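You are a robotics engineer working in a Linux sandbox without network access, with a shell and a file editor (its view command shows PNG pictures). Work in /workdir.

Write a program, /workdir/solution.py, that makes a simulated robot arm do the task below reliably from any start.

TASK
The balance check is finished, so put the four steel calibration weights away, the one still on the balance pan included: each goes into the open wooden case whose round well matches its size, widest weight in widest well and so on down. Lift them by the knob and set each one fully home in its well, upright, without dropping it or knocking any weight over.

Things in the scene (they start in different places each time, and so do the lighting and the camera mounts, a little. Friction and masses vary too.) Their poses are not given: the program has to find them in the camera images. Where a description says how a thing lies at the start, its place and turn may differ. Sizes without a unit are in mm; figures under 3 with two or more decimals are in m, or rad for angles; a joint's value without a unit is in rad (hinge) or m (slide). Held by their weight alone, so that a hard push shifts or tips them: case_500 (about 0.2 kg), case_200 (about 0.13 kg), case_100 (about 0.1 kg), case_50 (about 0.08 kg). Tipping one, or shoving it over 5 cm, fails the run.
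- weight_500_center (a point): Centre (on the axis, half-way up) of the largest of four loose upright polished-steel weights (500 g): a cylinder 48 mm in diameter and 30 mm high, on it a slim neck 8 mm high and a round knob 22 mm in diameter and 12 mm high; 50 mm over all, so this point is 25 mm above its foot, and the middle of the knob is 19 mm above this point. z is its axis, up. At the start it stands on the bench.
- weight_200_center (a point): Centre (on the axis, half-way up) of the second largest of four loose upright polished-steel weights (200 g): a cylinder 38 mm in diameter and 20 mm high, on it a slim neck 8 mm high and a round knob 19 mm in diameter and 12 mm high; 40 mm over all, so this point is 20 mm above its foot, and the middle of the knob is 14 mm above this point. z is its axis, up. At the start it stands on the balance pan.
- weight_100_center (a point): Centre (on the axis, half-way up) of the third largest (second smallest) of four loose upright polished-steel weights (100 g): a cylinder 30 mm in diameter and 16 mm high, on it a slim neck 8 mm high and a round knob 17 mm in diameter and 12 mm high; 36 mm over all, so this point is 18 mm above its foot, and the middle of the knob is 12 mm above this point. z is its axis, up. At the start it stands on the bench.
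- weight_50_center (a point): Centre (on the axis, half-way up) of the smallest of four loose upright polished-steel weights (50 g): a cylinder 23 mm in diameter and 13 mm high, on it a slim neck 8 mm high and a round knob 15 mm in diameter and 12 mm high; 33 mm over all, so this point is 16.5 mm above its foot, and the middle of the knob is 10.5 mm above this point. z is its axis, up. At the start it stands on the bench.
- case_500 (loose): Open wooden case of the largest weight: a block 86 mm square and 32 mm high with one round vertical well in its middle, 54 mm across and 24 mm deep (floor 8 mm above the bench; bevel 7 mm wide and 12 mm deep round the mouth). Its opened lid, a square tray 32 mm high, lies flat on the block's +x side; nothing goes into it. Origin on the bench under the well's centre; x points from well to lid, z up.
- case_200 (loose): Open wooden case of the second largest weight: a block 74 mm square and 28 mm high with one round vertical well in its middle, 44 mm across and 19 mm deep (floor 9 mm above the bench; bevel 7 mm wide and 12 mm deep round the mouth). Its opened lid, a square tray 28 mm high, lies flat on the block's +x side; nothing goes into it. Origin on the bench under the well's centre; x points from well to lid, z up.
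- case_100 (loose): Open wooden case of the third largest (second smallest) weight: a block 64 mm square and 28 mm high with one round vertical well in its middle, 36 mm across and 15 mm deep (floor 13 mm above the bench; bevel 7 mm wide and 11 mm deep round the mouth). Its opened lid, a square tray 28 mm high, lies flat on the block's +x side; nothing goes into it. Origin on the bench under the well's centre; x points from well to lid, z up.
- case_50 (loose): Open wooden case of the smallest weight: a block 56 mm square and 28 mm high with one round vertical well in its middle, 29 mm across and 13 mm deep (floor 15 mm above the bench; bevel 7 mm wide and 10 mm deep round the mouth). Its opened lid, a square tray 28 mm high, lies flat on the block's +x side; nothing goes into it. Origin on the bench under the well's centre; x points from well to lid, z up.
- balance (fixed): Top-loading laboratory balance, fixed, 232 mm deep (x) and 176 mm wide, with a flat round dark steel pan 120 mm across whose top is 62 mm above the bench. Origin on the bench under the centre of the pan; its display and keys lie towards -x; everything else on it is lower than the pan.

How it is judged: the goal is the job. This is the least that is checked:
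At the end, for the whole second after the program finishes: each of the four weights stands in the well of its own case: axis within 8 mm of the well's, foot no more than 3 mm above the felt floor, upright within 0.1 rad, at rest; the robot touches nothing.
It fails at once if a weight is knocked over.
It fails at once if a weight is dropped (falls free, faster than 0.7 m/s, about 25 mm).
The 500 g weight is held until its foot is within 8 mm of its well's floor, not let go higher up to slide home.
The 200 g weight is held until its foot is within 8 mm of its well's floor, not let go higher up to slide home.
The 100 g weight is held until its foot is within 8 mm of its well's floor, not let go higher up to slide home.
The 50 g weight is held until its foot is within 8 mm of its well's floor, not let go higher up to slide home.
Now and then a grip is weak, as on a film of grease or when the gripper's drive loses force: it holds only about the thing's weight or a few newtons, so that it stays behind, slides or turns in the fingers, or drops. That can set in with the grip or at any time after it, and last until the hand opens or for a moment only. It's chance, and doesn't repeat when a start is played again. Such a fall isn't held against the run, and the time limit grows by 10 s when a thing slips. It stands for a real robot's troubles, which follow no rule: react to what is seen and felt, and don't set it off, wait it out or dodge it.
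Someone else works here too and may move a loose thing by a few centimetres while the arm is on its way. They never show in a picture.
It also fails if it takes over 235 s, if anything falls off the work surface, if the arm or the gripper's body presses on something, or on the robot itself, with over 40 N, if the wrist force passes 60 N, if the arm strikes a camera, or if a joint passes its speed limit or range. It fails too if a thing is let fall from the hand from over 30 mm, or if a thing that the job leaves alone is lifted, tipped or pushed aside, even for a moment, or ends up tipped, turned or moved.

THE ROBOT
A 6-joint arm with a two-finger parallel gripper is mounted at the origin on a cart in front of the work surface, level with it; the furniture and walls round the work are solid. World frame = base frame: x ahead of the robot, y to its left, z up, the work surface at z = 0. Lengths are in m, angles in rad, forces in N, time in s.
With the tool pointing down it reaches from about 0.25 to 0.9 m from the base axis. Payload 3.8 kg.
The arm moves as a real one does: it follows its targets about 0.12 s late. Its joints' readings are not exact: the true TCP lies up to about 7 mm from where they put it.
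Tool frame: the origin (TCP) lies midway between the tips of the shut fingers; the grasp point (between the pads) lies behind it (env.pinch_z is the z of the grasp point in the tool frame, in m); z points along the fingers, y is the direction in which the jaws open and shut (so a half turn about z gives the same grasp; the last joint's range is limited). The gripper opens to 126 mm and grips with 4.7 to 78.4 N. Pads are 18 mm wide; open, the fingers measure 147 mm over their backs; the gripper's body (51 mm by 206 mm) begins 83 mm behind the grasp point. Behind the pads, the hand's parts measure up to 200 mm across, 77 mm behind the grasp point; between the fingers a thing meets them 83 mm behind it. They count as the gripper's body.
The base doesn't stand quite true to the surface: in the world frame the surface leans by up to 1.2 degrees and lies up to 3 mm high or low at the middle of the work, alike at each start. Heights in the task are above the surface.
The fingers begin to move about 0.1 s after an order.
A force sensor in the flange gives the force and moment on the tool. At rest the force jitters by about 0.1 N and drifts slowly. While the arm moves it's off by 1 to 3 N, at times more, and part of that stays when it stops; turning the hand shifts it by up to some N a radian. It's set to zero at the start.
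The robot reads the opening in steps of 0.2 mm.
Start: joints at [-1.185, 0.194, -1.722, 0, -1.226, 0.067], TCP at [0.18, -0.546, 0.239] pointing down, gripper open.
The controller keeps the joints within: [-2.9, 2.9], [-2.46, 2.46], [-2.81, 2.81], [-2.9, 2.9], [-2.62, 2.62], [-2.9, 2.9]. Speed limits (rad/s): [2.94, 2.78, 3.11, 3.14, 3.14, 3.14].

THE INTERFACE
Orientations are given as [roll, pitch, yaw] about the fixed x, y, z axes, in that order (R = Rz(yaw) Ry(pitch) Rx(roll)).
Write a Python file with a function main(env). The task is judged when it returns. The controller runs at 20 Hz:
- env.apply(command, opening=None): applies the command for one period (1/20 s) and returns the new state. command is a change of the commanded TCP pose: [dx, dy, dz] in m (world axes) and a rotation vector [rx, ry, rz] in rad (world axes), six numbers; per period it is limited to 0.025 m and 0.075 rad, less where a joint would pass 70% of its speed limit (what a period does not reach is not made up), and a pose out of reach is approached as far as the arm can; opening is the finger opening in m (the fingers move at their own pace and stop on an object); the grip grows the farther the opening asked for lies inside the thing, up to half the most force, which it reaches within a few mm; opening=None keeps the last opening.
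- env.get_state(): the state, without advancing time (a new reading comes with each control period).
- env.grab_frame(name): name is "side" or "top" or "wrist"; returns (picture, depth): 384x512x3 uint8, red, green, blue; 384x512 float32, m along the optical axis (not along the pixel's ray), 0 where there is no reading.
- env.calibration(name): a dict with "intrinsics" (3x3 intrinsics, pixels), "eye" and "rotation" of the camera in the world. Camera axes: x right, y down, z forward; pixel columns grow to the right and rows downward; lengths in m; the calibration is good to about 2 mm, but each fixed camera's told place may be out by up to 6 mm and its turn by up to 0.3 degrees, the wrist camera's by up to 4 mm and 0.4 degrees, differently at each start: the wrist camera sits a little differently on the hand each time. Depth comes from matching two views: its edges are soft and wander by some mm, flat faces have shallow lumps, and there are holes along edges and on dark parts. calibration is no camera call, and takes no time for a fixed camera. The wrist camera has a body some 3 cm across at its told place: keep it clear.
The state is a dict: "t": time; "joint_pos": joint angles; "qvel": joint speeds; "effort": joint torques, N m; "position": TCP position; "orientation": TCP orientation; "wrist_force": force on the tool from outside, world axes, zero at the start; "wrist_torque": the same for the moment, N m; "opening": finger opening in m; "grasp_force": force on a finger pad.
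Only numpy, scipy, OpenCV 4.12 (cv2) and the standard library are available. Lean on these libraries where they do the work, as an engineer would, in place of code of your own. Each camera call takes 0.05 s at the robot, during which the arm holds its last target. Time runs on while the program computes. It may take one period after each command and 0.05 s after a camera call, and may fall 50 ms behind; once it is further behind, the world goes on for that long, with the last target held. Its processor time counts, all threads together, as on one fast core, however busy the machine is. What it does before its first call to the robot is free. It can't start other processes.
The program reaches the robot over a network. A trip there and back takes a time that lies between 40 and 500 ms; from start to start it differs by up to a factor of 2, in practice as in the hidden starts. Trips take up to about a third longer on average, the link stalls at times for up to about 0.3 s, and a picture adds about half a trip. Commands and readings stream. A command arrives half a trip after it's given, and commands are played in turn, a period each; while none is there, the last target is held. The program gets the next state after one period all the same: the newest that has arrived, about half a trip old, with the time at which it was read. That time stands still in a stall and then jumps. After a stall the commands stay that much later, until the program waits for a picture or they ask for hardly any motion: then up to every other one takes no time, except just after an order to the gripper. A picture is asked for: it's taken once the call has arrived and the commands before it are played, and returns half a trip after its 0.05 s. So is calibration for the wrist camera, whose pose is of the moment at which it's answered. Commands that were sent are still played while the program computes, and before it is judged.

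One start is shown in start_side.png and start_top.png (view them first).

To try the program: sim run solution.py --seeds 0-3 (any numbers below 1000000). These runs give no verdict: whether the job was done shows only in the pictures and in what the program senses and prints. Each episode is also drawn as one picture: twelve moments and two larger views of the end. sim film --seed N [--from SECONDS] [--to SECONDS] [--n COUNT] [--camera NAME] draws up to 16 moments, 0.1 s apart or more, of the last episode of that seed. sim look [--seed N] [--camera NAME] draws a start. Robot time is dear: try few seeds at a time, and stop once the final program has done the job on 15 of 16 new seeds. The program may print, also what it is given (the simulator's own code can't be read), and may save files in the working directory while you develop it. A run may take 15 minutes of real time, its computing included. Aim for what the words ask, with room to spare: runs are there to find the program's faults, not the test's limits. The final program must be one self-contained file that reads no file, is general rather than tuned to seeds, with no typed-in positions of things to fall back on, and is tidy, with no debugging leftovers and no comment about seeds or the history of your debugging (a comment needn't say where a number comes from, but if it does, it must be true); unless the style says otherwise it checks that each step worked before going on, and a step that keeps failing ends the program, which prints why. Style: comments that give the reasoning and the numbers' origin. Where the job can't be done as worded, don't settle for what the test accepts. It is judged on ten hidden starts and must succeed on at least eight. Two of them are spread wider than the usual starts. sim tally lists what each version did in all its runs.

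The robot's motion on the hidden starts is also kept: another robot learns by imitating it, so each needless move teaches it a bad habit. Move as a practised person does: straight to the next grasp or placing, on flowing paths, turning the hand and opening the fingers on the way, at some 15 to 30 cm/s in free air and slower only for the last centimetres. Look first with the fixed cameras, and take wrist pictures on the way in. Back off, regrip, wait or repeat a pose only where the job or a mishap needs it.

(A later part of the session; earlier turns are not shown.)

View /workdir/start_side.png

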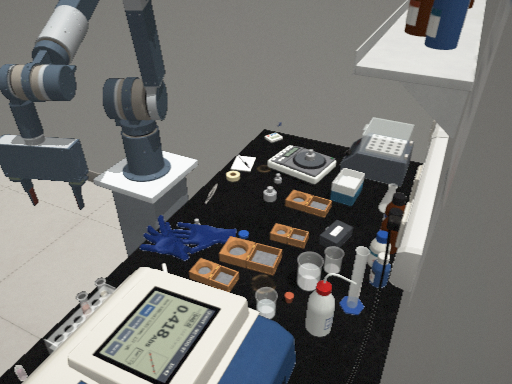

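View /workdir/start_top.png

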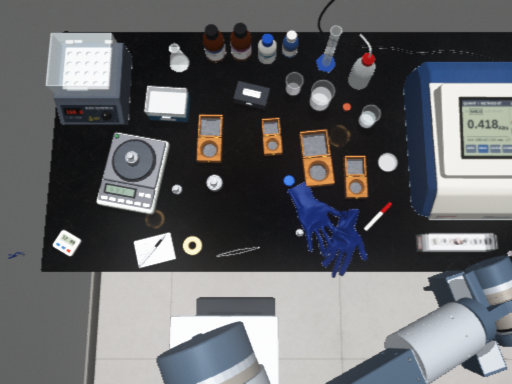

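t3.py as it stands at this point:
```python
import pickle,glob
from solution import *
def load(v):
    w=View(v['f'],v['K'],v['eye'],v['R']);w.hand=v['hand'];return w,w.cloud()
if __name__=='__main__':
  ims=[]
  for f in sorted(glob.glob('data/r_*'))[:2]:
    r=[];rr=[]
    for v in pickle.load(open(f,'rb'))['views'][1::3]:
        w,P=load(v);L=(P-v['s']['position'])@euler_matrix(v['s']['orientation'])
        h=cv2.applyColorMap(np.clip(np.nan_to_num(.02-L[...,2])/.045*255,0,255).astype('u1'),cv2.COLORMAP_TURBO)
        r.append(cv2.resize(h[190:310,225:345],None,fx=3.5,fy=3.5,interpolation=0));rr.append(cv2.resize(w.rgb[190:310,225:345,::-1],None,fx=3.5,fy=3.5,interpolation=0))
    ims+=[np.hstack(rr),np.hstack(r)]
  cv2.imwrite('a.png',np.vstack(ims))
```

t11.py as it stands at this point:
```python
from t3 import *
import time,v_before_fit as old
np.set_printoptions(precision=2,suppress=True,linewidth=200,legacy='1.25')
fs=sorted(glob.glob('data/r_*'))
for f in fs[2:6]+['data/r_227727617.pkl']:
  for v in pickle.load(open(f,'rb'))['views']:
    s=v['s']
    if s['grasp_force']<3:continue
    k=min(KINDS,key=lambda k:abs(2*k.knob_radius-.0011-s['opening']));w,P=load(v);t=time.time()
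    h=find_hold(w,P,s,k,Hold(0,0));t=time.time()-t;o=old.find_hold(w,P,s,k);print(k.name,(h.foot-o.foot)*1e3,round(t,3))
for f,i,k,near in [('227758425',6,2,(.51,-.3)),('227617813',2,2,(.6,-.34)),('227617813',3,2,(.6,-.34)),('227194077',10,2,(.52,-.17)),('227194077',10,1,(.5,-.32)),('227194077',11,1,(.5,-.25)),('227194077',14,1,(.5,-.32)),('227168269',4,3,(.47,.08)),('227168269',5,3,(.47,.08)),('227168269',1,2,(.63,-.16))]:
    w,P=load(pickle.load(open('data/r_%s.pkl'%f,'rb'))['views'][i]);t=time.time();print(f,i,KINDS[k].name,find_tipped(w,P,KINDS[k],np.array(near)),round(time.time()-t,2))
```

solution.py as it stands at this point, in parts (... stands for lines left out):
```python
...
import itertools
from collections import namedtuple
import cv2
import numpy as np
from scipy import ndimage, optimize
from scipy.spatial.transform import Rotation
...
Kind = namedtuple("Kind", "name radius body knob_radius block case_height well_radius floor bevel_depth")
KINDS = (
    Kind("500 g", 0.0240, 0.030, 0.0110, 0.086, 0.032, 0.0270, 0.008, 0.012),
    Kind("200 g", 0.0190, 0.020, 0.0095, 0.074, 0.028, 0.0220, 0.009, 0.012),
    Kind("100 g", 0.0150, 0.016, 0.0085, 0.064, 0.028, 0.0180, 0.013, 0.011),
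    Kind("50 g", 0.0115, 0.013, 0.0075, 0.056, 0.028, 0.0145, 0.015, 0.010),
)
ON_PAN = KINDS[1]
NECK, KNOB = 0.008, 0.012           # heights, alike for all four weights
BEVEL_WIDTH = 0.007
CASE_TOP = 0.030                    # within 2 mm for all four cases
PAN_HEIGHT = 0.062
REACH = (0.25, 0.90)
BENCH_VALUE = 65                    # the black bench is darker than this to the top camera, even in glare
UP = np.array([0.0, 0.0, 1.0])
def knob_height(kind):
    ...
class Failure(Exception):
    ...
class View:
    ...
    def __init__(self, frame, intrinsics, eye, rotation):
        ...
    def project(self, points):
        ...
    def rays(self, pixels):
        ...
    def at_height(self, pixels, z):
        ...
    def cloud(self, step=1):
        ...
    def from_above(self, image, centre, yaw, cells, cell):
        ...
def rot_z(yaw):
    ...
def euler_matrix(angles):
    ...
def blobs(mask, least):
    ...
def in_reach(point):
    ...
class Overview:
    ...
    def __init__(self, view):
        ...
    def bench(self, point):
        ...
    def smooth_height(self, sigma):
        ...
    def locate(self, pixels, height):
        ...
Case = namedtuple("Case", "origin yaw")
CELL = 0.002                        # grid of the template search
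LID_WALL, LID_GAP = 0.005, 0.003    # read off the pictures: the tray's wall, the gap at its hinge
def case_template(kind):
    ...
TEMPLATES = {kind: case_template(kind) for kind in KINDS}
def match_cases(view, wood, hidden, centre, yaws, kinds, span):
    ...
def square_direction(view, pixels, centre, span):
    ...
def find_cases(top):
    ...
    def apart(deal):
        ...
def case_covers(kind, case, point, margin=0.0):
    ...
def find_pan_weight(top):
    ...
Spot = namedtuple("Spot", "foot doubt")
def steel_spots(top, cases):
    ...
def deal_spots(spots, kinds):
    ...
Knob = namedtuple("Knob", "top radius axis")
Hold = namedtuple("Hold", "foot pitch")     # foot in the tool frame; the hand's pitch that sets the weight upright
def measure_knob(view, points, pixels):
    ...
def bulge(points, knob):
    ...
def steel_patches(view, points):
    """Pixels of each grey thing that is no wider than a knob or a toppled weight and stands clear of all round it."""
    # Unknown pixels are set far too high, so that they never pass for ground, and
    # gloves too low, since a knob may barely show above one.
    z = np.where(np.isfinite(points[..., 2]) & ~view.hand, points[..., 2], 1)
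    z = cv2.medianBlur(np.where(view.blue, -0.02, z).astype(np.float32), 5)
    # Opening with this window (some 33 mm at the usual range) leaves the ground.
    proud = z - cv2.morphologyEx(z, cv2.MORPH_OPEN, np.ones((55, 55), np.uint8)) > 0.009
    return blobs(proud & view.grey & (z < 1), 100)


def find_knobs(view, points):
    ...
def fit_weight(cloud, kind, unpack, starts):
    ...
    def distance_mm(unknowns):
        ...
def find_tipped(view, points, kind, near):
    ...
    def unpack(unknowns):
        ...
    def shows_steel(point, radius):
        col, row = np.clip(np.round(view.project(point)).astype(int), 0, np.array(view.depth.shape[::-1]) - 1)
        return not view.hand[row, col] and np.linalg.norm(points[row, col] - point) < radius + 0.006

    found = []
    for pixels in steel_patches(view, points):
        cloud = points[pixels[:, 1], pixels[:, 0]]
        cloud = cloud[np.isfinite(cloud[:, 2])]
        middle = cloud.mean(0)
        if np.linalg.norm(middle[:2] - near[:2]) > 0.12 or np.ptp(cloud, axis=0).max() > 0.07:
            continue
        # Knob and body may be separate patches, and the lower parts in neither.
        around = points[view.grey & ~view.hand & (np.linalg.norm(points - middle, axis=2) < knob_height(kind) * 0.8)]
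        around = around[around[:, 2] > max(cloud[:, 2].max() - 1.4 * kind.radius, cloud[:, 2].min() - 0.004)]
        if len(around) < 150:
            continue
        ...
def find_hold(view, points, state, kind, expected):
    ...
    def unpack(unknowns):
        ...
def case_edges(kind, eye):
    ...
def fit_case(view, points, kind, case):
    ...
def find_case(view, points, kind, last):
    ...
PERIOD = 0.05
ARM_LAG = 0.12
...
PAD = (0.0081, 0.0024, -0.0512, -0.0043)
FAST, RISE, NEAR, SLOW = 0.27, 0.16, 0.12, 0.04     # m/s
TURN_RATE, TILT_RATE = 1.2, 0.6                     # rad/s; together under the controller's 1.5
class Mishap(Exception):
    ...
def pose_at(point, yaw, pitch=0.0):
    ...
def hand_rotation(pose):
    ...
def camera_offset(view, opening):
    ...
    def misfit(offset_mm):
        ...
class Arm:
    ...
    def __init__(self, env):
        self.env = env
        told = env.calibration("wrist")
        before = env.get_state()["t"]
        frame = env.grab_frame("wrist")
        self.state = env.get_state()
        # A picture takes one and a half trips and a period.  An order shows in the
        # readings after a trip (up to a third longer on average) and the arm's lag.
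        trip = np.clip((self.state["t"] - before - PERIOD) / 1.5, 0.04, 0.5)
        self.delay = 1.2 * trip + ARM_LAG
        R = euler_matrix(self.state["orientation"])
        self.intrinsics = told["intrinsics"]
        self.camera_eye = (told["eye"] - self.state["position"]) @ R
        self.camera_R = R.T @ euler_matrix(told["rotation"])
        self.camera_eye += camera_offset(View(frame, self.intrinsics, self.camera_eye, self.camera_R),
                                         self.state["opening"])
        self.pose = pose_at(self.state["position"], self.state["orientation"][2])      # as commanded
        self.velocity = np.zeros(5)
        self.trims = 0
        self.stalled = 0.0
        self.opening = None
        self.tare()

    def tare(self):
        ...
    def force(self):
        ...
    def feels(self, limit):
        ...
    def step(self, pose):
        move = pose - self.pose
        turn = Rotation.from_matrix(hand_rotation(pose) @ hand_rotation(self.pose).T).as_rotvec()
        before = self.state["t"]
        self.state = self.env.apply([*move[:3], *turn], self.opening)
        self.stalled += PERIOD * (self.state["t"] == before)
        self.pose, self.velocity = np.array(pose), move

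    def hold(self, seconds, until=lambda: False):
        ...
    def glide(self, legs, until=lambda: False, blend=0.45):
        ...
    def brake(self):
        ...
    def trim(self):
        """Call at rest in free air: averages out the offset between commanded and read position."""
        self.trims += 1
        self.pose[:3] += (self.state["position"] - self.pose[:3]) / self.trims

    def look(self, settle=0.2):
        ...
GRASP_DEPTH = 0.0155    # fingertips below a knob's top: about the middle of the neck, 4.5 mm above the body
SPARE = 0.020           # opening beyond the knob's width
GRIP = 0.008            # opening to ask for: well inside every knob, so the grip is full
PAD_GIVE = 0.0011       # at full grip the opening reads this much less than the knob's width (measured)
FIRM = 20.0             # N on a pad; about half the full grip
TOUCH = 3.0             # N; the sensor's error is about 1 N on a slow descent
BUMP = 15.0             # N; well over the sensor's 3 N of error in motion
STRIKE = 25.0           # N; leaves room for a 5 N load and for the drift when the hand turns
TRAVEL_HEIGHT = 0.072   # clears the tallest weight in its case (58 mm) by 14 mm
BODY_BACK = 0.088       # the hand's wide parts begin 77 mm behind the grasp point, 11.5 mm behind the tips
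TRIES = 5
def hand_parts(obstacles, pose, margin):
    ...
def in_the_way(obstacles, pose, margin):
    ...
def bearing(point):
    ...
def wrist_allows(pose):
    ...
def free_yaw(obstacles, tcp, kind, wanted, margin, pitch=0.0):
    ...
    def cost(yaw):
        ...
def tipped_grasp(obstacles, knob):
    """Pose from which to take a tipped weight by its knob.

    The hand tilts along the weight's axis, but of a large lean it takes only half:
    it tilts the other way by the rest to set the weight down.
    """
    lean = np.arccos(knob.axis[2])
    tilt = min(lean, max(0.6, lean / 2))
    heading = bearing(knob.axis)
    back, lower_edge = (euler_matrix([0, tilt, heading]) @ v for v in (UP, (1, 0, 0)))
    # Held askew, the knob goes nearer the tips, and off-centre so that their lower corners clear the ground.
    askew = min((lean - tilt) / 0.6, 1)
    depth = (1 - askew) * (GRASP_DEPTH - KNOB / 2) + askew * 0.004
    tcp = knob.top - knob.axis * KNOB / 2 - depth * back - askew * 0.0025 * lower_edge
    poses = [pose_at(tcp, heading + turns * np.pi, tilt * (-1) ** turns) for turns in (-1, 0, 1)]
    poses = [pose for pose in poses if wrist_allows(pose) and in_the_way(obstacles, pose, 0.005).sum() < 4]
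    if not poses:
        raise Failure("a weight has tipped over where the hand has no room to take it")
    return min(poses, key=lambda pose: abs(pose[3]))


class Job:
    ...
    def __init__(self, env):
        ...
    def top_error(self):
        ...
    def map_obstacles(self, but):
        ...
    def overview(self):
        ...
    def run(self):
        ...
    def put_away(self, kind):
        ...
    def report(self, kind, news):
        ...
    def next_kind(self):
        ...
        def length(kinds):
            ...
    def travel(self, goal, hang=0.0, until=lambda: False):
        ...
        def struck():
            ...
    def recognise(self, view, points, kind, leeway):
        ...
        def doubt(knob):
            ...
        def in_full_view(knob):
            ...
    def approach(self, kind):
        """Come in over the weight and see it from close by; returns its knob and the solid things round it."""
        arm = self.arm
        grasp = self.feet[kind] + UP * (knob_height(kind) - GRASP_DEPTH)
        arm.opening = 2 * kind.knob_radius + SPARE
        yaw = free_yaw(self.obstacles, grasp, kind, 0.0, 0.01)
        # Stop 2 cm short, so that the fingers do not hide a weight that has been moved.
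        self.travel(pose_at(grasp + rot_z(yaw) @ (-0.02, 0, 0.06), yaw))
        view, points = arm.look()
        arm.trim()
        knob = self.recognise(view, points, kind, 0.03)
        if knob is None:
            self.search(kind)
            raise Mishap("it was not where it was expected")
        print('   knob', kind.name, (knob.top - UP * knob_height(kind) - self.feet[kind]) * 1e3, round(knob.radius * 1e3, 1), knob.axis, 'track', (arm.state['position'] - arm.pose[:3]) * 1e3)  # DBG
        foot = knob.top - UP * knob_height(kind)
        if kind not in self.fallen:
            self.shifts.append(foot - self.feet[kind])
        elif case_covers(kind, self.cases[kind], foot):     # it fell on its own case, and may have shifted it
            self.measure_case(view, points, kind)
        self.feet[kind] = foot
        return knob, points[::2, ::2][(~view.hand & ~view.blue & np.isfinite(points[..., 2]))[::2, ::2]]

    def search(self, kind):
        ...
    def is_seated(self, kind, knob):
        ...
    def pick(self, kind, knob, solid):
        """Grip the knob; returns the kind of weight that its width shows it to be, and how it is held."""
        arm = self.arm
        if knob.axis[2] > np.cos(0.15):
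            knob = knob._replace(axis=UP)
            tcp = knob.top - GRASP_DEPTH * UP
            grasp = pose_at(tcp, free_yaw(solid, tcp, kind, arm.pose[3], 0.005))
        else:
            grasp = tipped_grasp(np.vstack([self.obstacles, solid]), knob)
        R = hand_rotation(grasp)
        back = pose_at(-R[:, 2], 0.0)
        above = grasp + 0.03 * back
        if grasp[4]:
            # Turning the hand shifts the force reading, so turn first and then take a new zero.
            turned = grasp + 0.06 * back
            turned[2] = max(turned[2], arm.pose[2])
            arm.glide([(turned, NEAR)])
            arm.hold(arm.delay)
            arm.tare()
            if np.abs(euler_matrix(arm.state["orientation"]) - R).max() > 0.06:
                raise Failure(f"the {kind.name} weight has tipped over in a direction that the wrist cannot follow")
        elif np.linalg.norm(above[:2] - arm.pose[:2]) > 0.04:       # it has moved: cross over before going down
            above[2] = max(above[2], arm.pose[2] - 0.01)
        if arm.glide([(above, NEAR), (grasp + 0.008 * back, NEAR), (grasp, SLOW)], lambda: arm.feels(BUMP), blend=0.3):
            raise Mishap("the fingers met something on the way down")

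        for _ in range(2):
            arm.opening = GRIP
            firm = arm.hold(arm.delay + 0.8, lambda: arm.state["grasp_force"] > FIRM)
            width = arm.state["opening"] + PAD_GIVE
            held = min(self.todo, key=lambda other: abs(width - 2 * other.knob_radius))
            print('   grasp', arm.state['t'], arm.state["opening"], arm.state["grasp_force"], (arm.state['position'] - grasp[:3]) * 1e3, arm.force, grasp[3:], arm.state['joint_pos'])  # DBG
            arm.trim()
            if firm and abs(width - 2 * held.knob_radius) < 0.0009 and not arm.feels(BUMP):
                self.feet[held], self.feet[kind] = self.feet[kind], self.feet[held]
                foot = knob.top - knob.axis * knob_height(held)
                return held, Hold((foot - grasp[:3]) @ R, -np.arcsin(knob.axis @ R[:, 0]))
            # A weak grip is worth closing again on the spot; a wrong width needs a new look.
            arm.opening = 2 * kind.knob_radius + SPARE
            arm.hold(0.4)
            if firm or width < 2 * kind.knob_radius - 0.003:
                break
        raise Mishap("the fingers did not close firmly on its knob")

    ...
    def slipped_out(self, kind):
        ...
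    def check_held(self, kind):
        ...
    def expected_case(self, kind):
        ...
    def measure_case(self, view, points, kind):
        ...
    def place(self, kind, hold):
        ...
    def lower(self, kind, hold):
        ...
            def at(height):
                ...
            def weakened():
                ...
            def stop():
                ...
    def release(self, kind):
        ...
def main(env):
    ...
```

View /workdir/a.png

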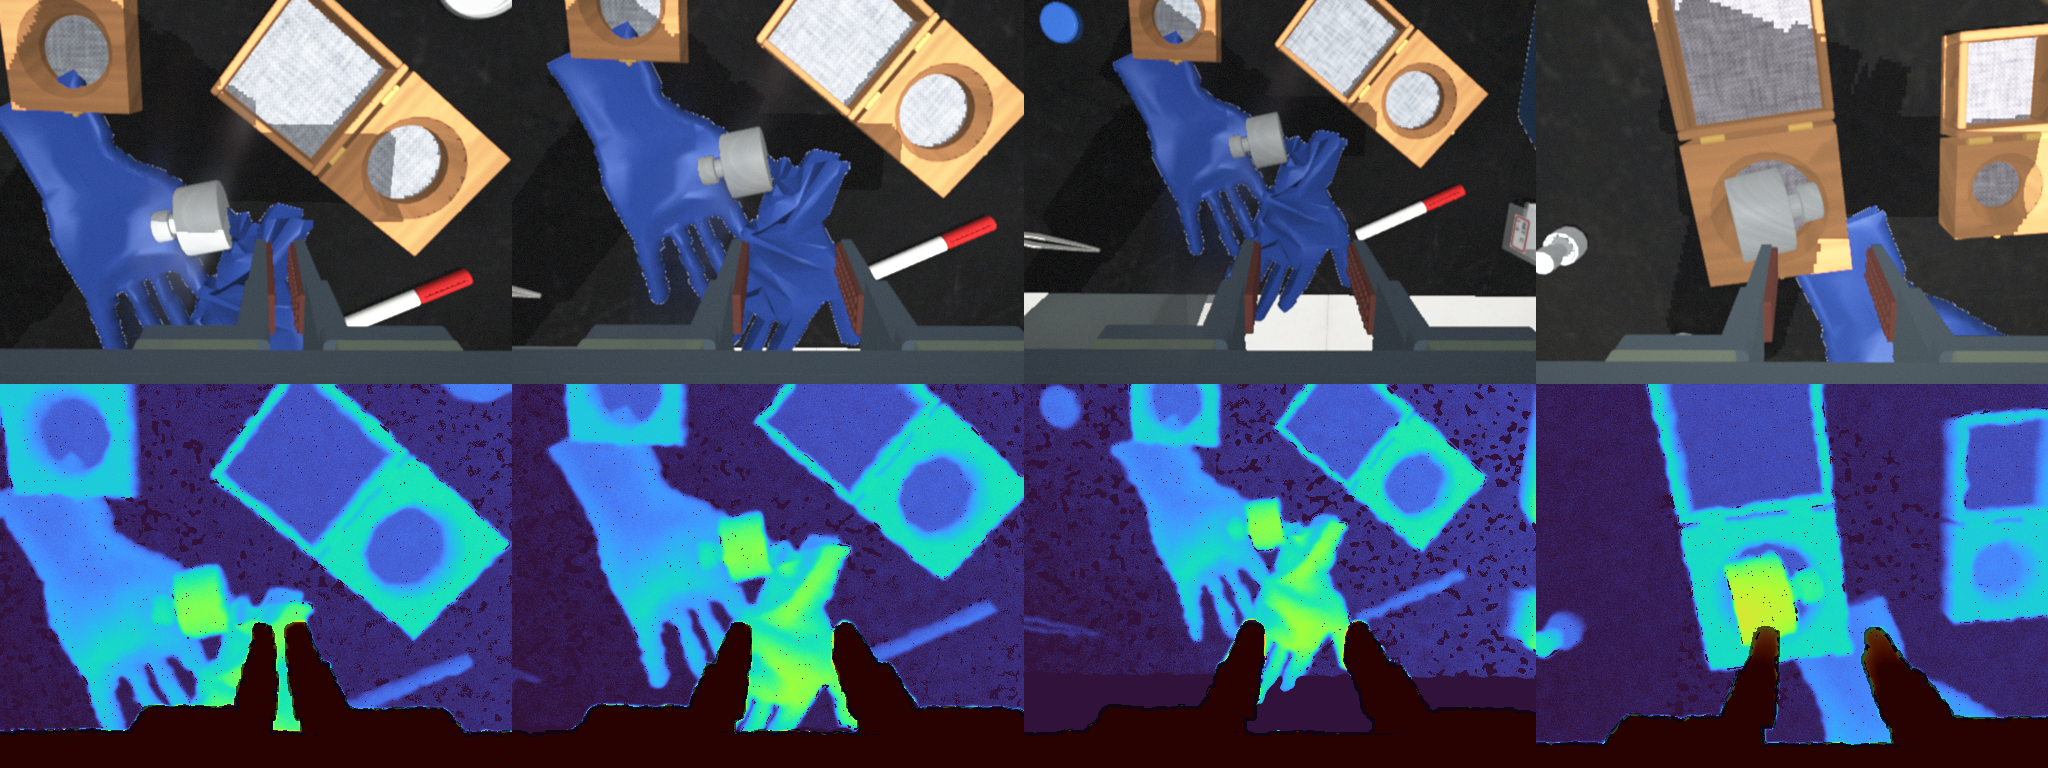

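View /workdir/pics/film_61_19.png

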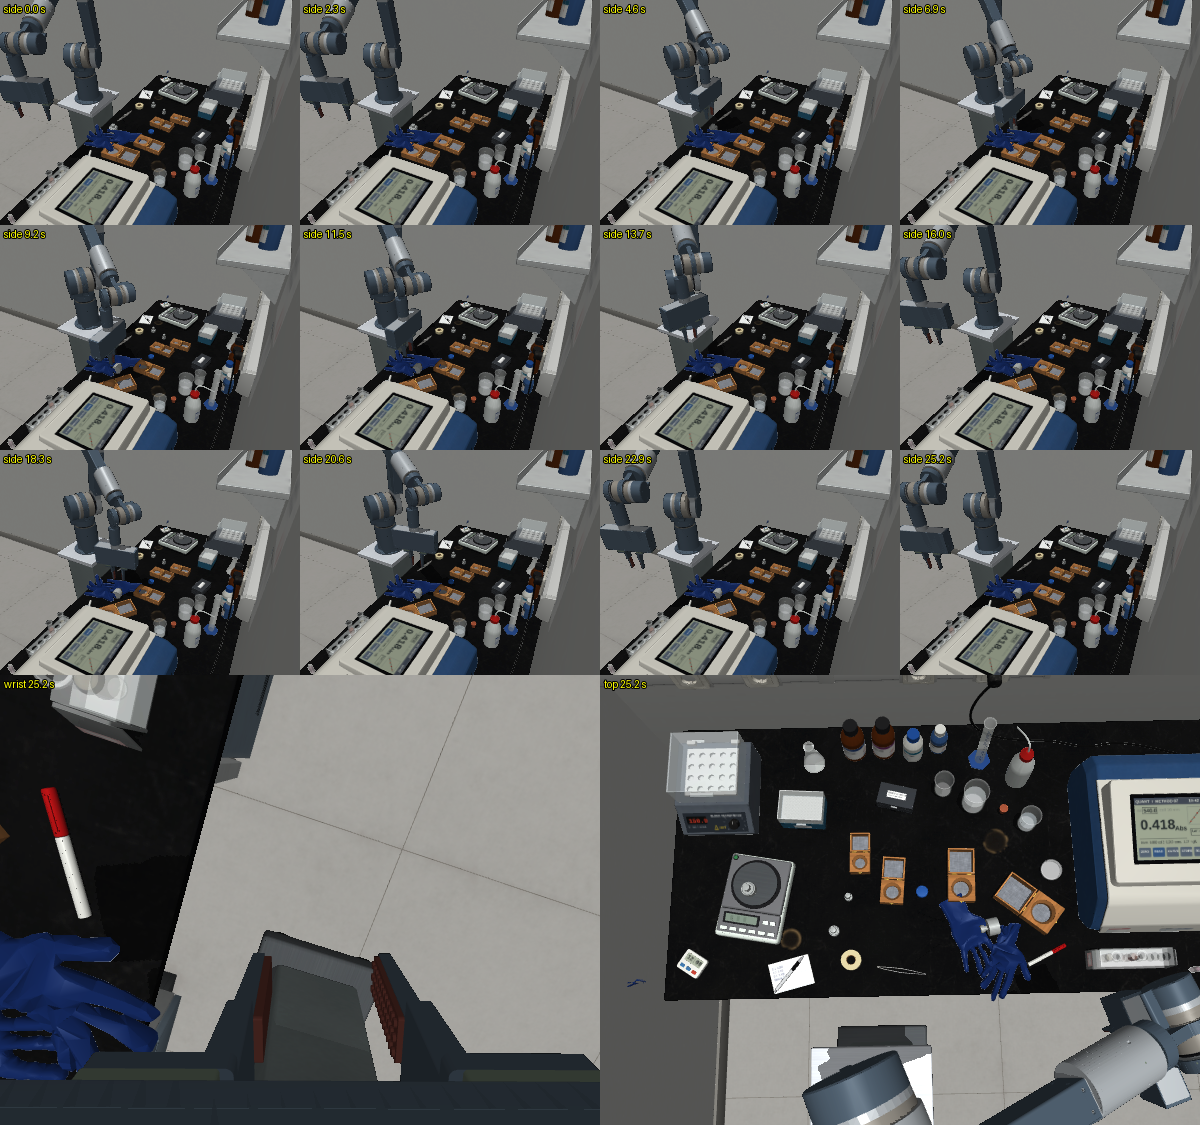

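```bash
cd /workdir; python3 - <<'E'
s=open('solution.py').read()
def rep(a,b):
    global s
    assert s.count(a)==1,(a,s.count(a));s=s.replace(a,b)
rep("    # gloves too low, since a knob may barely show above one.","    # gloves 1 cm too low, since a knob may barely show above one.")
rep("np.where(view.blue, -0.02, z)","(z - 0.01 * (view.blue & (z < 1)))")
rep("""        if len(around) < 150:
""","""        profile = 2 * (kind.radius * kind.body + kind.knob_radius * KNOB)
        if len(around) < 0.5 * profile * (view.K[0, 0] / np.linalg.norm(middle - view.eye)) ** 2:
""")
rep("""    poses = [pose_at(tcp, heading""","""    # The knob may rest on that ground: keep the corners (9 mm from the middle) 3 mm above its underside.
    underside = knob.top[2] - knob.axis[2] * KNOB / 2 - knob.radius
    tcp[2] += askew * max(underside + 0.003 - (tcp[2] - 0.009 * np.sin(tilt)), 0)
    poses = [pose_at(tcp, heading""")
rep("""        self.trims += 1
        self.pose[:3] += (self.state["position"] - self.pose[:3]) / self.trims
""","""        offset = self.state["position"] - self.pose[:3]
        twist = Rotation.from_matrix(hand_rotation(self.pose) @ euler_matrix(self.state["orientation"]).T)
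        if twist.magnitude() > 0.02:        # a joint's speed limit has cut a move short
            self.trims, self.owed_turn = 0, twist.as_rotvec()
        self.trims += 1
        self.pose[:3] += offset / self.trims
""")
rep("        self.trims = 0\n","        self.trims = 0\n        self.owed_turn = np.zeros(3)\n")
rep("""        before = self.state["t"]
        self.state = self.env.apply([*move[:3], *turn], self.opening)
""","""        repaid = np.clip(self.owed_turn, -0.008, 0.008)
        self.owed_turn -= repaid
        before = self.state["t"]
        self.state = self.env.apply([*move[:3], *(turn + repaid)], self.opening)
""")
rep("""            arm.trim()
            if firm and abs(width - 2 * held.knob_radius) < 0.0009 and not arm.feels(BUMP):
""","""            if firm and abs(width - 2 * held.knob_radius) < 0.0009 and not arm.feels(BUMP):
""")
open('solution.py','w').write(s)
E
cat > t12.py <<'E'
from t3 import *
import v_before_fit as old,solution,io,contextlib
np.set_printoptions(precision=2,suppress=True,linewidth=200,legacy='1.25')
n=0;D=[]
for f in sorted(glob.glob('data/r_*')):
  for i,v in enumerate(pickle.load(open(f,'rb'))['views']):
    if v['s']['grasp_force']>1:continue
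    w,P=load(v);a=[k for k in old.find_knobs(w,P) if np.linalg.norm(k.top[:2]-v['s']['position'][:2])<.04 and k.axis[2]>.99 and .0062<k.radius<.0115 and k.top[2]>.025];b=find_knobs(w,P)
    for k in a:
        d=min([np.linalg.norm(k.top-q.top) for q in b],default=1);D.append(d)
        if d>.0005:print(f,i,k,d)
print(len(D))
for f,i,k,near in [('228008619',2,0,(.45,-.38)),('228008619',3,0,(.45,-.38)),('227194077',10,1,(.5,-.32)),('227168269',5,3,(.47,.08)),('227617813',3,2,(.6,-.34))]:
    w,P=load(pickle.load(open('data/r_%s.pkl'%f,'rb'))['views'][i]);print(f,i,KINDS[k].name,find_tipped(w,P,KINDS[k],np.array(near)))
E
python3 t12.py; grep -v "# DBG" solution.py > clean.py; cat clean.py
```

```text
181
   tipped 3509 0.9482071713147411 [ 458.7  -300.05   25.87] [-0.17  0.99 -0.02]
   tipped 1250 0.5 [ 379.   -465.11   34.27] [0.12 0.06 0.99]
228008619 2 500 g Knob(top=array([ 0.46, -0.3 ,  0.03]), radius=0.011, axis=array([-0.17,  0.99, -0.02]))
   tipped 2080 0.8807692307692307 [ 461.99 -302.21   27.  ] [-0.16  0.99 -0.02]
228008619 3 500 g Knob(top=array([ 0.46, -0.3 ,  0.03]), radius=0.011, axis=array([-0.16,  0.99, -0.02]))
   tipped 2880 0.9427480916030534 [ 483.64 -296.7    21.54] [-0.13  0.99 -0.01]
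227194077 10 200 g Knob(top=array([ 0.48, -0.3 ,  0.02]), radius=0.0095, axis=array([-0.13,  0.99, -0.01]))
   tipped 842 0.9430604982206405 [456.54  96.62  10.45] [-0.9   0.39 -0.18]
227168269 5 50 g Knob(top=array([0.46, 0.1 , 0.01]), radius=0.0075, axis=array([-0.9 ,  0.39, -0.18]))
   tipped 1345 0.8773234200743495 [ 641.7  -334.86   43.1 ] [0.89 0.35 0.27]
227617813 3 100 g Knob(top=array([ 0.64, -0.33,  0.04]), radius=0.0085, axis=array([0.89, 0.35, 0.27]))
"""Put four steel calibration weights away, each into the well of its own wooden case.

The top camera finds everything to within a centimetre.  One wrist picture on
the way in to each grasp and each placing brings that down to about a
millimetre; since hand and target are seen together, the arm's own position
error drops out.  Touch confirms the grasp and the seating.
"""
import itertools
from collections import namedtuple

import cv2
import numpy as np
from scipy import ndimage, optimize
from scipy.spatial.transform import Rotation

cv2.setNumThreads(1)

# ---------------------------------------------------------------- the things
# All sizes in this block are from the task description.
Kind = namedtuple("Kind", "name radius body knob_radius block case_height well_radius floor bevel_depth")
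KINDS = (
    Kind("500 g", 0.0240, 0.030, 0.0110, 0.086, 0.032, 0.0270, 0.008, 0.012),
    Kind("200 g", 0.0190, 0.020, 0.0095, 0.074, 0.028, 0.0220, 0.009, 0.012),
    Kind("100 g", 0.0150, 0.016, 0.0085, 0.064, 0.028, 0.0180, 0.013, 0.011),
    Kind("50 g", 0.0115, 0.013, 0.0075, 0.056, 0.028, 0.0145, 0.015, 0.010),
)
ON_PAN = KINDS[1]
NECK, KNOB = 0.008, 0.012           # heights, alike for all four weights
BEVEL_WIDTH = 0.007
CASE_TOP = 0.030                    # within 2 mm for all four cases
PAN_HEIGHT = 0.062
REACH = (0.25, 0.90)

BENCH_VALUE = 65                    # the black bench is darker than this to the top camera, even in glare

UP = np.array([0.0, 0.0, 1.0])


def knob_height(kind):
    return kind.body + NECK + KNOB


class Failure(Exception):
    """A step that cannot be made to work; the text says why."""


# ------------------------------------------------------------------ pictures
class View:
    """One picture with the pose of its camera, and its pixels sorted by material."""

    def __init__(self, frame, intrinsics, eye, rotation):
        self.rgb, self.depth = frame
        self.K, self.eye, self.R = intrinsics, np.asarray(eye), rotation
        hue, sat, val = cv2.split(cv2.cvtColor(self.rgb, cv2.COLOR_RGB2HSV))
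        # Hue and saturation hardly change in shadow, so brightness is only used
        # to tell things from the black bench.
        self.wood = (hue >= 7) & (hue <= 22) & (sat > 95) & (val > 50)
        self.wood |= (hue >= 7) & (hue <= 32) & (sat > 80) & (val > 250)    # overexposed, it turns yellow
        self.blue = (hue >= 100) & (hue <= 130) & (sat > 110) & (val > 35)
        self.grey = sat < 70
        self.value = val
        self.hand = np.zeros_like(self.grey)

    def project(self, points):
        local = (points - self.eye) @ self.R
        return local[..., :2] / local[..., 2:] * self.K[[0, 1], [0, 1]] + self.K[:2, 2]

    def rays(self, pixels):
        """World directions through pixels, scaled to unit length along the optical axis."""
        flat = (np.asarray(pixels) - self.K[:2, 2]) / self.K[[0, 1], [0, 1]]
        return np.concatenate([flat, np.ones_like(flat[..., :1])], -1) @ self.R.T

    def at_height(self, pixels, z):
        rays = self.rays(pixels)
        return self.eye + rays * ((z - self.eye[2]) / rays[..., 2:])

    def cloud(self, step=1):
        """World point of every step-th pixel; NaN where there is no depth."""
        rows, cols = np.mgrid[:self.depth.shape[0]:step, :self.depth.shape[1]:step]
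        depth = self.depth[::step, ::step]
        return self.eye + self.rays(np.stack([cols, rows], -1)) * np.where(depth > 0, depth, np.nan)[..., None]

    def from_above(self, image, centre, yaw, cells, cell):
        """Resample an image onto a level square grid: columns along yaw, rows to its left."""
        axes = rot_z(yaw)[:, :2] * cell
        corner = centre - axes.sum(1) * (cells - 1) / 2
        homography = self.K @ self.R.T @ np.column_stack([axes, corner - self.eye])
        return cv2.warpPerspective(image, homography, (cells, cells),
                                   flags=cv2.INTER_LINEAR | cv2.WARP_INVERSE_MAP)


def rot_z(yaw):
    return Rotation.from_euler("z", yaw).as_matrix()


def euler_matrix(angles):
    return Rotation.from_euler("xyz", angles).as_matrix()


def blobs(mask, least):
    """Pixel coordinates (column, row) of each connected part of at least `least` pixels."""
    count, labels, stats, _ = cv2.connectedComponentsWithStats(mask.astype(np.uint8), connectivity=4)
    for i in range(1, count):
        x, y, w, h, area = stats[i]
        if area >= least:
            yield np.argwhere(labels[y:y + h, x:x + w] == i)[:, ::-1] + (x, y)


def in_reach(point):
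    return REACH[0] < np.hypot(point[0], point[1]) < REACH[1]


# ------------------------------------------------- overview from the top camera
class Overview:
    """The bench plane and the height of everything on it, as the top camera has them."""

    def __init__(self, view):
        self.view = view
        self.points = view.cloud()
        x, y, z = np.moveaxis(self.points, -1, 0)
        # The bench is within 3 mm and 1.2 degrees of z = 0; the camera adds some mm.
        bare = (np.abs(z) < 0.025) & (view.value < BENCH_VALUE) & (np.hypot(x, y) < REACH[1])
        p = self.points[bare][::7]
        basis = np.column_stack([np.ones(len(p)), p[:, :2]])
        self.plane = np.linalg.lstsq(basis, p[:, 2], rcond=None)[0]
        self.height = z - self.bench(self.points)

    def bench(self, point):
        return self.plane[0] + point[..., :2] @ self.plane[1:]

    def smooth_height(self, sigma):
        known = np.isfinite(self.height).astype(np.float32)
        total = cv2.GaussianBlur(np.nan_to_num(self.height).astype(np.float32), (0, 0), sigma)
        return total / np.maximum(cv2.GaussianBlur(known, (0, 0), sigma), 1e-3)

    def locate(self, pixels, height):
        """Where pixels lie if they show something this high above the bench."""
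        rough = self.view.at_height(np.mean(pixels, 0), height)
        return self.view.at_height(pixels, self.bench(rough) + height)


Case = namedtuple("Case", "origin yaw")
CELL = 0.002                        # grid of the template search
LID_WALL, LID_GAP = 0.005, 0.003    # read off the pictures: the tray's wall, the gap at its hinge


def case_template(kind):
    """+1 on wood, -1 on felt and on a margin round the case; also the well's cell."""
    half, margin = kind.block / 2, 0.008
    reach = round((half + margin) / CELL)
    y, x = np.mgrid[-reach:reach + 1, -reach:reach + round(kind.block / CELL) + 1] * CELL
    wood = (np.abs(y) <= half) & (np.abs(x - half) <= kind.block)
    wood &= np.hypot(x, y) > kind.well_radius
    wood &= np.maximum(np.abs(x - kind.block), np.abs(y)) > half - LID_WALL
    # The lid's thin walls alone tell which way the case points, so they count threefold.
    plus = wood * np.where(x > half, 3.0, 1.0)
    template = 0.5 * plus / plus.sum() - 0.5 * ~wood / (~wood).sum()
    return template.astype(np.float32), reach


TEMPLATES = {kind: case_template(kind) for kind in KINDS}


def match_cases(view, wood, hidden, centre, yaws, kinds, span):
    """Best (score, Case) for each kind in a square of side `span` round centre, a point at lid height.

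    A perfect match scores 1; hidden pixels count neither for nor against.
    """
    evidence = np.where(hidden, 0, np.where(wood, 1, -1)).astype(np.float32)
    cells = int(span / CELL)
    best = {}
    for yaw in yaws:
        plan = view.from_above(evidence, centre, yaw, cells, CELL)
        for kind in kinds:
            template, well = TEMPLATES[kind]
            _, score, _, corner = cv2.minMaxLoc(cv2.matchTemplate(plan, template, cv2.TM_CCORR))
            if kind not in best or score > best[kind][0]:
                offset = (np.add(corner, well) - (cells - 1) / 2) * CELL
                best[kind] = score, Case(centre + rot_z(yaw) @ (*offset, -CASE_TOP), yaw)
    return best


def square_direction(view, pixels, centre, span):
    """Direction of a patch's straight edges, modulo a quarter turn; round edges cancel out."""
    patch = np.zeros(view.value.shape, np.float32)
    patch[pixels[:, 1], pixels[:, 0]] = 1
    plan = cv2.GaussianBlur(view.from_above(patch, centre, 0.0, int(span / CELL), CELL), (0, 0), 2)
    along_y, along_x = np.gradient(plan)
    slope = along_x + 1j * along_y
    return np.angle(np.sum(np.abs(slope) ** 2 * np.exp(4j * np.angle(slope)))) / 4


def find_cases(top):
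    """All four cases: the way of dealing the wooden patches to the four sizes that matches best."""
    view = top.view
    found = {kind: [] for kind in KINDS}
    low_wood = view.wood & ~(top.height > 0.07)
    for pixels in blobs(cv2.morphologyEx(low_wood.astype(np.uint8), cv2.MORPH_CLOSE, np.ones((2, 2))), 120):
        points = top.locate(pixels, CASE_TOP)
        centre = points.mean(0)
        if not in_reach(centre):
            continue
        span = max(2 * np.linalg.norm(points - centre, axis=1).max() + 0.04, 0.22)
        yaws = square_direction(view, pixels, centre, span) + np.arange(4) * np.pi / 2
        for kind, match in match_cases(view, low_wood, view.blue, centre, yaws, KINDS, span).items():
            found[kind].append(match)

    def apart(deal):
        return all(np.linalg.norm(a.origin - b.origin) > 0.045
                   for (_, a), (_, b) in itertools.combinations(deal, 2))

    deals = itertools.product(*(sorted(found[k], key=lambda m: -m[0])[:4] for k in KINDS))
    deal = max(filter(apart, deals), key=lambda d: sum(score for score, _ in d), default=None)
    if deal is None:
        raise Failure("the top camera does not show four wooden cases")
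    return {kind: case for kind, (_, case) in zip(KINDS, deal)}


def case_covers(kind, case, point, margin=0.0):
    x, y, _ = (point - case.origin) @ rot_z(case.yaw)
    return abs(x - kind.block / 2) < kind.block + margin and abs(y) < kind.block / 2 + margin


def find_pan_weight(top):
    """Foot of the weight on the balance: the highest bump whose surroundings are all at about the pan's height."""
    height = top.smooth_height(1.5)
    ring = cv2.circle(np.zeros((21, 21), np.uint8), (10, 10), 10, 1)       # 3 cm from the middle
    lowest, highest = cv2.erode(height, ring), cv2.dilate(height, ring)
    on_pan = (lowest > PAN_HEIGHT - 0.022) & (highest < PAN_HEIGHT + 0.016)
    on_pan &= np.hypot(top.points[..., 0], top.points[..., 1]) < REACH[1]
    _, bump, _, peak = cv2.minMaxLoc(np.where(on_pan, height - highest, 0))
    if bump < 0.008:
        raise Failure("the top camera shows no weight on the balance")
    return top.locate([peak], PAN_HEIGHT + ON_PAN.body + NECK)[0] - UP * (ON_PAN.body + NECK)


Spot = namedtuple("Spot", "foot doubt")


def steel_spots(top, cases):
    """Small grey patches that may be weights on the bench, each with its misfit to every kind."""
    view, height = top.view, top.smooth_height(1.0)
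    cross = cv2.getStructuringElement(cv2.MORPH_CROSS, (3, 3))
    near_blue = cv2.dilate(view.blue.astype(np.uint8), cross, iterations=2)
    bright = view.grey & (view.value > BENCH_VALUE)
    spots = []
    for pixels in blobs(cv2.morphologyEx(bright.astype(np.uint8), cv2.MORPH_OPEN, cross), 8):
        if len(pixels) > 400:
            continue
        points = top.locate(pixels, 0.025)
        centre, radius = cv2.minEnclosingCircle((points[:, :2] * 1000).astype(np.float32))
        foot = np.array([*centre, 0.0]) / 1000
        foot[2] = top.bench(foot)
        if not in_reach(foot) or any(case_covers(k, c, foot) for k, c in cases.items()):
            continue
        spread = np.linalg.eigvalsh(np.cov(points[:, :2].T))
        oval = 1 - np.sqrt(spread[0] / spread[1])
        rise = height[pixels[:, 1], pixels[:, 0]].max()
        # A glove may hide all but the knob: there a patch can be smaller, less round and higher.
        lenient = 3.0 if near_blue[pixels[:, 1], pixels[:, 0]].any() else 1.0
        doubt = {}
        for kind in KINDS:
            # Blur and perspective add about 1.5 mm to the radius; the soft depth
            # shows about 1.5 times the body's height.
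            wider = radius / 1000 - kind.radius - 0.0015
            higher = rise - 1.5 * kind.body
            doubt[kind] = ((wider / (0.0015 * (lenient if wider < 0 else 1))) ** 2
                           + (higher / (0.004 * (np.sqrt(lenient) if higher > 0 else 1))) ** 2
                           + (oval / (0.07 * lenient)) ** 2)
        spots.append(Spot(foot, doubt))
    return spots


def deal_spots(spots, kinds):
    """Give each kind its own spot, with the least misfit over all."""
    if len(spots) < len(kinds):
        raise Failure("the top camera does not show all the weights")
    rows, cols = optimize.linear_sum_assignment([[spot.doubt[kind] for spot in spots] for kind in kinds])
    return {kinds[r]: spots[c] for r, c in zip(rows, cols)}


# ------------------------------------------------ close looks with the wrist camera
Knob = namedtuple("Knob", "top radius axis")
Hold = namedtuple("Hold", "foot pitch")     # foot in the tool frame; the hand's pitch that sets the weight upright


def measure_knob(view, points, pixels):
    """The knob that crowns a patch of steel pixels, and how much longer than wide its outline is."""
    cloud = points[pixels[:, 1], pixels[:, 0]]
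    pixels, cloud = (a[np.isfinite(cloud[:, 2])] for a in (pixels, cloud))
    if len(cloud) < 60:
        return None, None
    crown = cloud[cloud[:, 2] > np.percentile(cloud[:, 2], 95) - 0.005]
    top, axis = crown.mean(0), UP
    # Settle on the plane of the top face, leaving out its soft rim.
    for _ in range(4):
        off = np.linalg.norm(crown - top, axis=1)
        face = crown[off <= np.percentile(off, 55)]
        if len(face) < 20:
            return None, None
        top = face.mean(0)
        slope = np.linalg.lstsq(face[:, :2] - top[:2], face[:, 2] - top[2], rcond=None)[0]
        axis = np.append(-slope, 1) / np.hypot(np.linalg.norm(slope), 1)
        below = (top - cloud) @ axis
        crown = cloud[(np.abs(below) < 0.002) & (np.linalg.norm(cloud - top, axis=1) < 0.02)]
    # The outline 8 mm below the face takes in that much of the knob's near wall,
< truncated lines 319-858 >
...           # Near the start the late readings may still show the last contact.
            return np.linalg.norm(self.arm.state["position"] - start[:3]) > 0.02 and self.arm.feels(STRIKE)

        self.arm.glide([(poses[0], RISE), *legs, (slowing, FAST), (poses[-1], NEAR)], lambda: until() or struck())
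        if struck():
            raise Failure("the hand ran into something on its way")

    # -- finding and taking a weight
    def recognise(self, view, points, kind, leeway):
        """The knob most like this kind's in width, height and place; or None."""
        bare = points[(view.value < 90) & ~view.hand][::5]
        level = bare[:, 2] - self.top.bench(bare)
        level = level[np.abs(level) < 0.02]
        # The two cameras differ by some mm about the height of the bench.
        bias = np.median(level) if len(level) > 200 else 0.0

        def doubt(knob):
            lift = knob.top[2] - self.top.bench(knob.top) - bias - knob_height(kind)
            if lift > PAN_HEIGHT / 2:
                lift = abs(lift - PAN_HEIGHT)
            # After a fall a weight can stand on something; it cannot stand lower than the bench.
            by_height = min((lift / 0.0015) ** 2, 5) if lift > 0 else (lift / 0.002) ** 2
            by_width = ((knob.radius + 0.0003 - kind.knob_radius) / 0.0006) ** 2
            return by_height + by_width + (np.linalg.norm(knob.top[:2] - self.feet[kind][:2]) / leeway) ** 2

        def in_full_view(knob):
            col, row = np.round(view.project(knob.top)).astype(int)
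            reach = int((kind.knob_radius + 0.001) * view.K[0, 0] / np.linalg.norm(knob.top - view.eye))
            window = view.hand[max(row - reach, 0):row + reach, max(col - reach, 0):col + reach]
            return window.size == (2 * reach) ** 2 and not window.any()

        # Until a weight has been held, the top camera may have mistaken it for another.
        others = [self.feet[other] for other in KINDS
                  if other != kind and (other not in self.todo or kind in self.fallen)]
        knobs = [knob for knob in find_knobs(view, points) if doubt(knob) < 20 and in_full_view(knob)
                 and all(np.linalg.norm(knob.top[:2] - foot[:2]) > 0.018 for foot in others)]
        if kind not in self.fallen:
            return min(knobs, key=doubt)._replace(axis=UP) if knobs else None
        upright = [knob for knob in knobs if knob.axis[2] > np.cos(0.15) and bulge(points, knob) < 0.0025]
        return min(upright, key=doubt) if upright else find_tipped(view, points, kind, self.feet[kind])

    def approach(self, kind):
        """Come in over the weight and see it from close by; returns its knob and the solid things round it."""
        arm = self.arm
        grasp = self.feet[kind] + UP * (knob_height(kind) - GRASP_DEPTH)
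        arm.opening = 2 * kind.knob_radius + SPARE
        yaw = free_yaw(self.obstacles, grasp, kind, 0.0, 0.01)
        # Stop 2 cm short, so that the fingers do not hide a weight that has been moved.
        self.travel(pose_at(grasp + rot_z(yaw) @ (-0.02, 0, 0.06), yaw))
        view, points = arm.look()
        arm.trim()
        knob = self.recognise(view, points, kind, 0.03)
        if knob is None:
            self.search(kind)
            raise Mishap("it was not where it was expected")
        foot = knob.top - UP * knob_height(kind)
        if kind not in self.fallen:
            self.shifts.append(foot - self.feet[kind])
        elif case_covers(kind, self.cases[kind], foot):     # it fell on its own case, and may have shifted it
            self.measure_case(view, points, kind)
        self.feet[kind] = foot
        return knob, points[::2, ::2][(~view.hand & ~view.blue & np.isfinite(points[..., 2]))[::2, ::2]]

    def search(self, kind):
        """Find a missing weight: from higher up, or else with the top camera and the arm out of its way."""
        self.travel(self.arm.pose + (0, 0, 0.09, 0, 0))
        knob = self.recognise(*self.arm.look(), kind, 0.08)
        if knob:
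            self.feet[kind] = knob.top - UP * knob_height(kind)
            return
        self.searched.append(self.feet[kind])
        self.travel(self.start)
        self.arm.hold(0.2)
        taken = self.searched + [self.feet[other] for other in self.todo if other != kind]
        spots = [spot for spot in steel_spots(self.overview(), self.cases) if spot.doubt[kind] < 30
                 and all(np.linalg.norm(spot.foot[:2] - place[:2]) > 0.025 for place in taken)]
        if not spots:
            raise Failure(f"the {kind.name} weight is nowhere to be seen standing")
        self.feet[kind] = min(spots, key=lambda spot: spot.doubt[kind]).foot

    def is_seated(self, kind, knob):
        """A well leaves its weight 3 mm of play, and one caught on the bevel is at least 3 mm high."""
        off = knob.top - self.cases[kind].origin - UP * (kind.floor + knob_height(kind))
        return np.hypot(*off[:2]) < 0.0055 and -0.004 < off[2] < 0.0025 and knob.axis[2] > np.cos(0.15)

    def pick(self, kind, knob, solid):
        """Grip the knob; returns the kind of weight that its width shows it to be, and how it is held."""
        arm = self.arm
        if knob.axis[2] > np.cos(0.15):
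            knob = knob._replace(axis=UP)
            tcp = knob.top - GRASP_DEPTH * UP
            grasp = pose_at(tcp, free_yaw(solid, tcp, kind, arm.pose[3], 0.005))
        else:
            grasp = tipped_grasp(np.vstack([self.obstacles, solid]), knob)
        R = hand_rotation(grasp)
        back = pose_at(-R[:, 2], 0.0)
        above = grasp + 0.03 * back
        if grasp[4]:
            # Turning the hand shifts the force reading, so turn first and then take a new zero.
            turned = grasp + 0.06 * back
            turned[2] = max(turned[2], arm.pose[2])
            arm.glide([(turned, NEAR)])
            arm.hold(arm.delay)
            arm.tare()
            if np.abs(euler_matrix(arm.state["orientation"]) - R).max() > 0.06:
                raise Failure(f"the {kind.name} weight has tipped over in a direction that the wrist cannot follow")
        elif np.linalg.norm(above[:2] - arm.pose[:2]) > 0.04:       # it has moved: cross over before going down
            above[2] = max(above[2], arm.pose[2] - 0.01)
        if arm.glide([(above, NEAR), (grasp + 0.008 * back, NEAR), (grasp, SLOW)], lambda: arm.feels(BUMP), blend=0.3):
            raise Mishap("the fingers met something on the way down")

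        for _ in range(2):
            arm.opening = GRIP
            firm = arm.hold(arm.delay + 0.8, lambda: arm.state["grasp_force"] > FIRM)
            width = arm.state["opening"] + PAD_GIVE
            held = min(self.todo, key=lambda other: abs(width - 2 * other.knob_radius))
            if firm and abs(width - 2 * held.knob_radius) < 0.0009 and not arm.feels(BUMP):
                self.feet[held], self.feet[kind] = self.feet[kind], self.feet[held]
                foot = knob.top - knob.axis * knob_height(held)
                return held, Hold((foot - grasp[:3]) @ R, -np.arcsin(knob.axis @ R[:, 0]))
            # A weak grip is worth closing again on the spot; a wrong width needs a new look.
            arm.opening = 2 * kind.knob_radius + SPARE
            arm.hold(0.4)
            if firm or width < 2 * kind.knob_radius - 0.003:
                break
        raise Mishap("the fingers did not close firmly on its knob")

    # -- setting it into its well
    def slipped_out(self, kind):
        """Whether the fingers have shut on nothing; notes where they were when that began."""
        state = self.arm.state
        if state["opening"] > 2 * kind.knob_radius - 0.0035:
            self.last_held, self.first_empty = state["position"], None
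        elif self.first_empty is None:
            self.first_empty = state["position"]
        return self.first_empty is not None

    def check_held(self, kind):
        if not self.slipped_out(kind):
            return
        # Readings are missed while a picture is awaited; of that time, most is spent at the later place.
        place = 0.3 * self.last_held + 0.7 * self.first_empty
        if np.linalg.norm(place[:2] - self.feet[kind][:2]) > 0.015:       # or else it stayed behind
            under = self.fixtures[np.linalg.norm(self.fixtures[:, :2] - place[:2], axis=1) < 0.03, 2]
            self.feet[kind] = np.array([*place[:2], under.max(initial=self.top.bench(place) + 0.015)])
        self.fallen.add(kind)
        raise Mishap("it slipped out of the fingers")

    def expected_case(self, kind):
        case = self.cases[kind]
        return case if kind in self.seen_cases else Case(case.origin + self.top_error(), case.yaw)

    def measure_case(self, view, points, kind):
        case = find_case(view, points, kind, self.expected_case(kind))
        if case:
            if kind not in self.seen_cases:
                self.shifts.append(case.origin - self.cases[kind].origin)
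            self.seen_cases.add(kind)
            self.cases[kind] = case
        return case is not None

    def place(self, kind, hold):
        """Carry the held weight to its case, set it down on the felt and let go."""
        arm = self.arm
        self.check_held(kind)
        for attempt in range(3):
            case = self.expected_case(kind)
            hang = hold.foot[2] + kind.radius * abs(np.sin(hold.pitch))
            # The fingers stay over the case's own block: only tall neighbours matter.
            tall = self.obstacles[self.obstacles[:, 2] > case.origin[2] + 0.05]
            # A hand that leant far back towards the base would line up with the forearm, where the
            # wrist is singular, so then it is turned to lean sideways.
            sideways = bearing(case.origin) + np.copysign(np.pi / 2, arm.pose[3] - bearing(case.origin))
            yaw = free_yaw(tall, case.origin + UP * (kind.floor + hang), kind,
                           sideways if hold.pitch < -0.35 else 0.0, 0.01, hold.pitch)
            # Straight over the well, so that a slip lands in it and not on an edge.  The weight hides
            # part of the case from there; further tries look from farther back and higher up.
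            hover = case.origin + UP * (TRAVEL_HEIGHT + hang) + attempt * rot_z(yaw) @ (-0.025, 0, 0.015)
            self.travel(pose_at(hover, yaw), hang, lambda: self.slipped_out(kind))
            self.check_held(kind)
            view, points = arm.look()
            arm.trim()
            self.check_held(kind)
            hold = find_hold(view, points, arm.state, kind, hold) or hold
            if not self.measure_case(view, points, kind):
                trouble = "the wrist camera does not show its case"
            elif not self.lower(kind, hold):
                trouble = "it does not go down to the floor of its well"
            else:
                return self.release(kind)
            self.report(kind, trouble)
        raise Failure(f"3 tries to set down the {kind.name} weight failed; the last: {trouble}")

    def lower(self, kind, hold):
        """Bring the foot down the middle of the well until it lands; True if that is on the floor."""
        arm = self.arm
        floor = self.cases[kind].origin + UP * kind.floor
        for _ in range(3):
            yaw = arm.pose[3]
            home = floor - hand_rotation(pose_at(floor, yaw, hold.pitch)) @ hold.foot
            was_firm = arm.state["grasp_force"] > FIRM

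            def at(height):
                return pose_at(home + UP * height, yaw, hold.pitch)

            def weakened():
                return was_firm and arm.state["grasp_force"] < FIRM

            def stop():
                return self.slipped_out(kind) or weakened() or arm.force[2] > TOUCH

            # Until the hand is within `overlap` of home the weight can still fall clear of the fingers,
            # which would then shut and land on its knob.  Easing through that height for as long as the
            # readings are late keeps such a landing to 2 or 3 mm.
            overlap = floor[2] + knob_height(kind) - home[2]
            mouth = max(kind.case_height - kind.floor + 0.003, overlap + 0.005)
            # Heights are good to about half a millimetre and the arm is stiff (about 15 N/mm): aim that much low.
            legs = [(mouth + 0.018, NEAR), (mouth, NEAR), (overlap + 0.001, SLOW),
                    (overlap - 0.002, 0.003 / arm.delay), (0.003, SLOW), (-0.0005, SLOW / 2)]
            heights = np.minimum.accumulate([arm.pose[2] - home[2]] + [max(height, -0.0005) for height, _ in legs])
            stopped = arm.glide([(at(height), speed) for height, (_, speed) in zip(heights[1:], legs)], stop, blend=0.3)
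            stopped = stopped or arm.hold(arm.delay, stop)
            if not stopped and was_firm:
                # Not felt yet: creep on, so slowly that the late readings cost only 1 mm.
                arm.glide([(at(-0.005), 0.001 / arm.delay)], stop, blend=PERIOD)
            self.check_held(kind)
            touched, gap = arm.force[2] > TOUCH, arm.state["position"][2] - home[2]
            if touched and gap < 0.0025:
                return True

            # It may have slid in a weak grip, and then lands early or unfelt: see where its foot really is.
            if touched:
                arm.glide([(at(max(gap - 0.001, arm.pose[2] - home[2])), SLOW)], blend=0.15)
            view, points = arm.look()
            self.check_held(kind)
            hold = find_hold(view, points, arm.state, kind, hold)
            if hold is None:
                return False
            off = arm.state["position"] + hand_rotation(arm.pose) @ hold.foot - floor
            if off[2] < 0.002 and np.hypot(*off[:2]) < 0.005:
                return True
            if touched:
                return False
        return False

    def release(self, kind):
        """Open the fingers, and see while they open that the weight stands right."""
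        arm = self.arm
        arm.opening = 2 * kind.knob_radius + SPARE
        view, points = arm.look(0.25)
        if arm.state["opening"] < arm.opening - SPARE / 2:      # a weak drive opens slowly
            if not arm.hold(3.0, lambda: arm.state["opening"] > arm.opening - SPARE / 2):
                raise Failure("the fingers do not open")
            view, points = arm.look(0.0)
        self.feet[kind] = self.cases[kind].origin + UP * kind.floor
        knobs = find_knobs(view, points)
        # Where a glove covers the knob, the landing that was felt has to do.
        col, row = np.round(view.project(self.feet[kind] + UP * knob_height(kind))).astype(int)
        covered = view.blue[row - 10:row + 11, col - 10:col + 11].mean() > 0.1
        if not covered and not any(self.is_seated(kind, knob) for knob in knobs):
            self.fallen.add(kind)
            raise Mishap("it is not seen to stand right in its well")


def main(env):
    try:
        Job(env).run()
    except Failure as failure:
        print(f"Stopped: {failure}")
```

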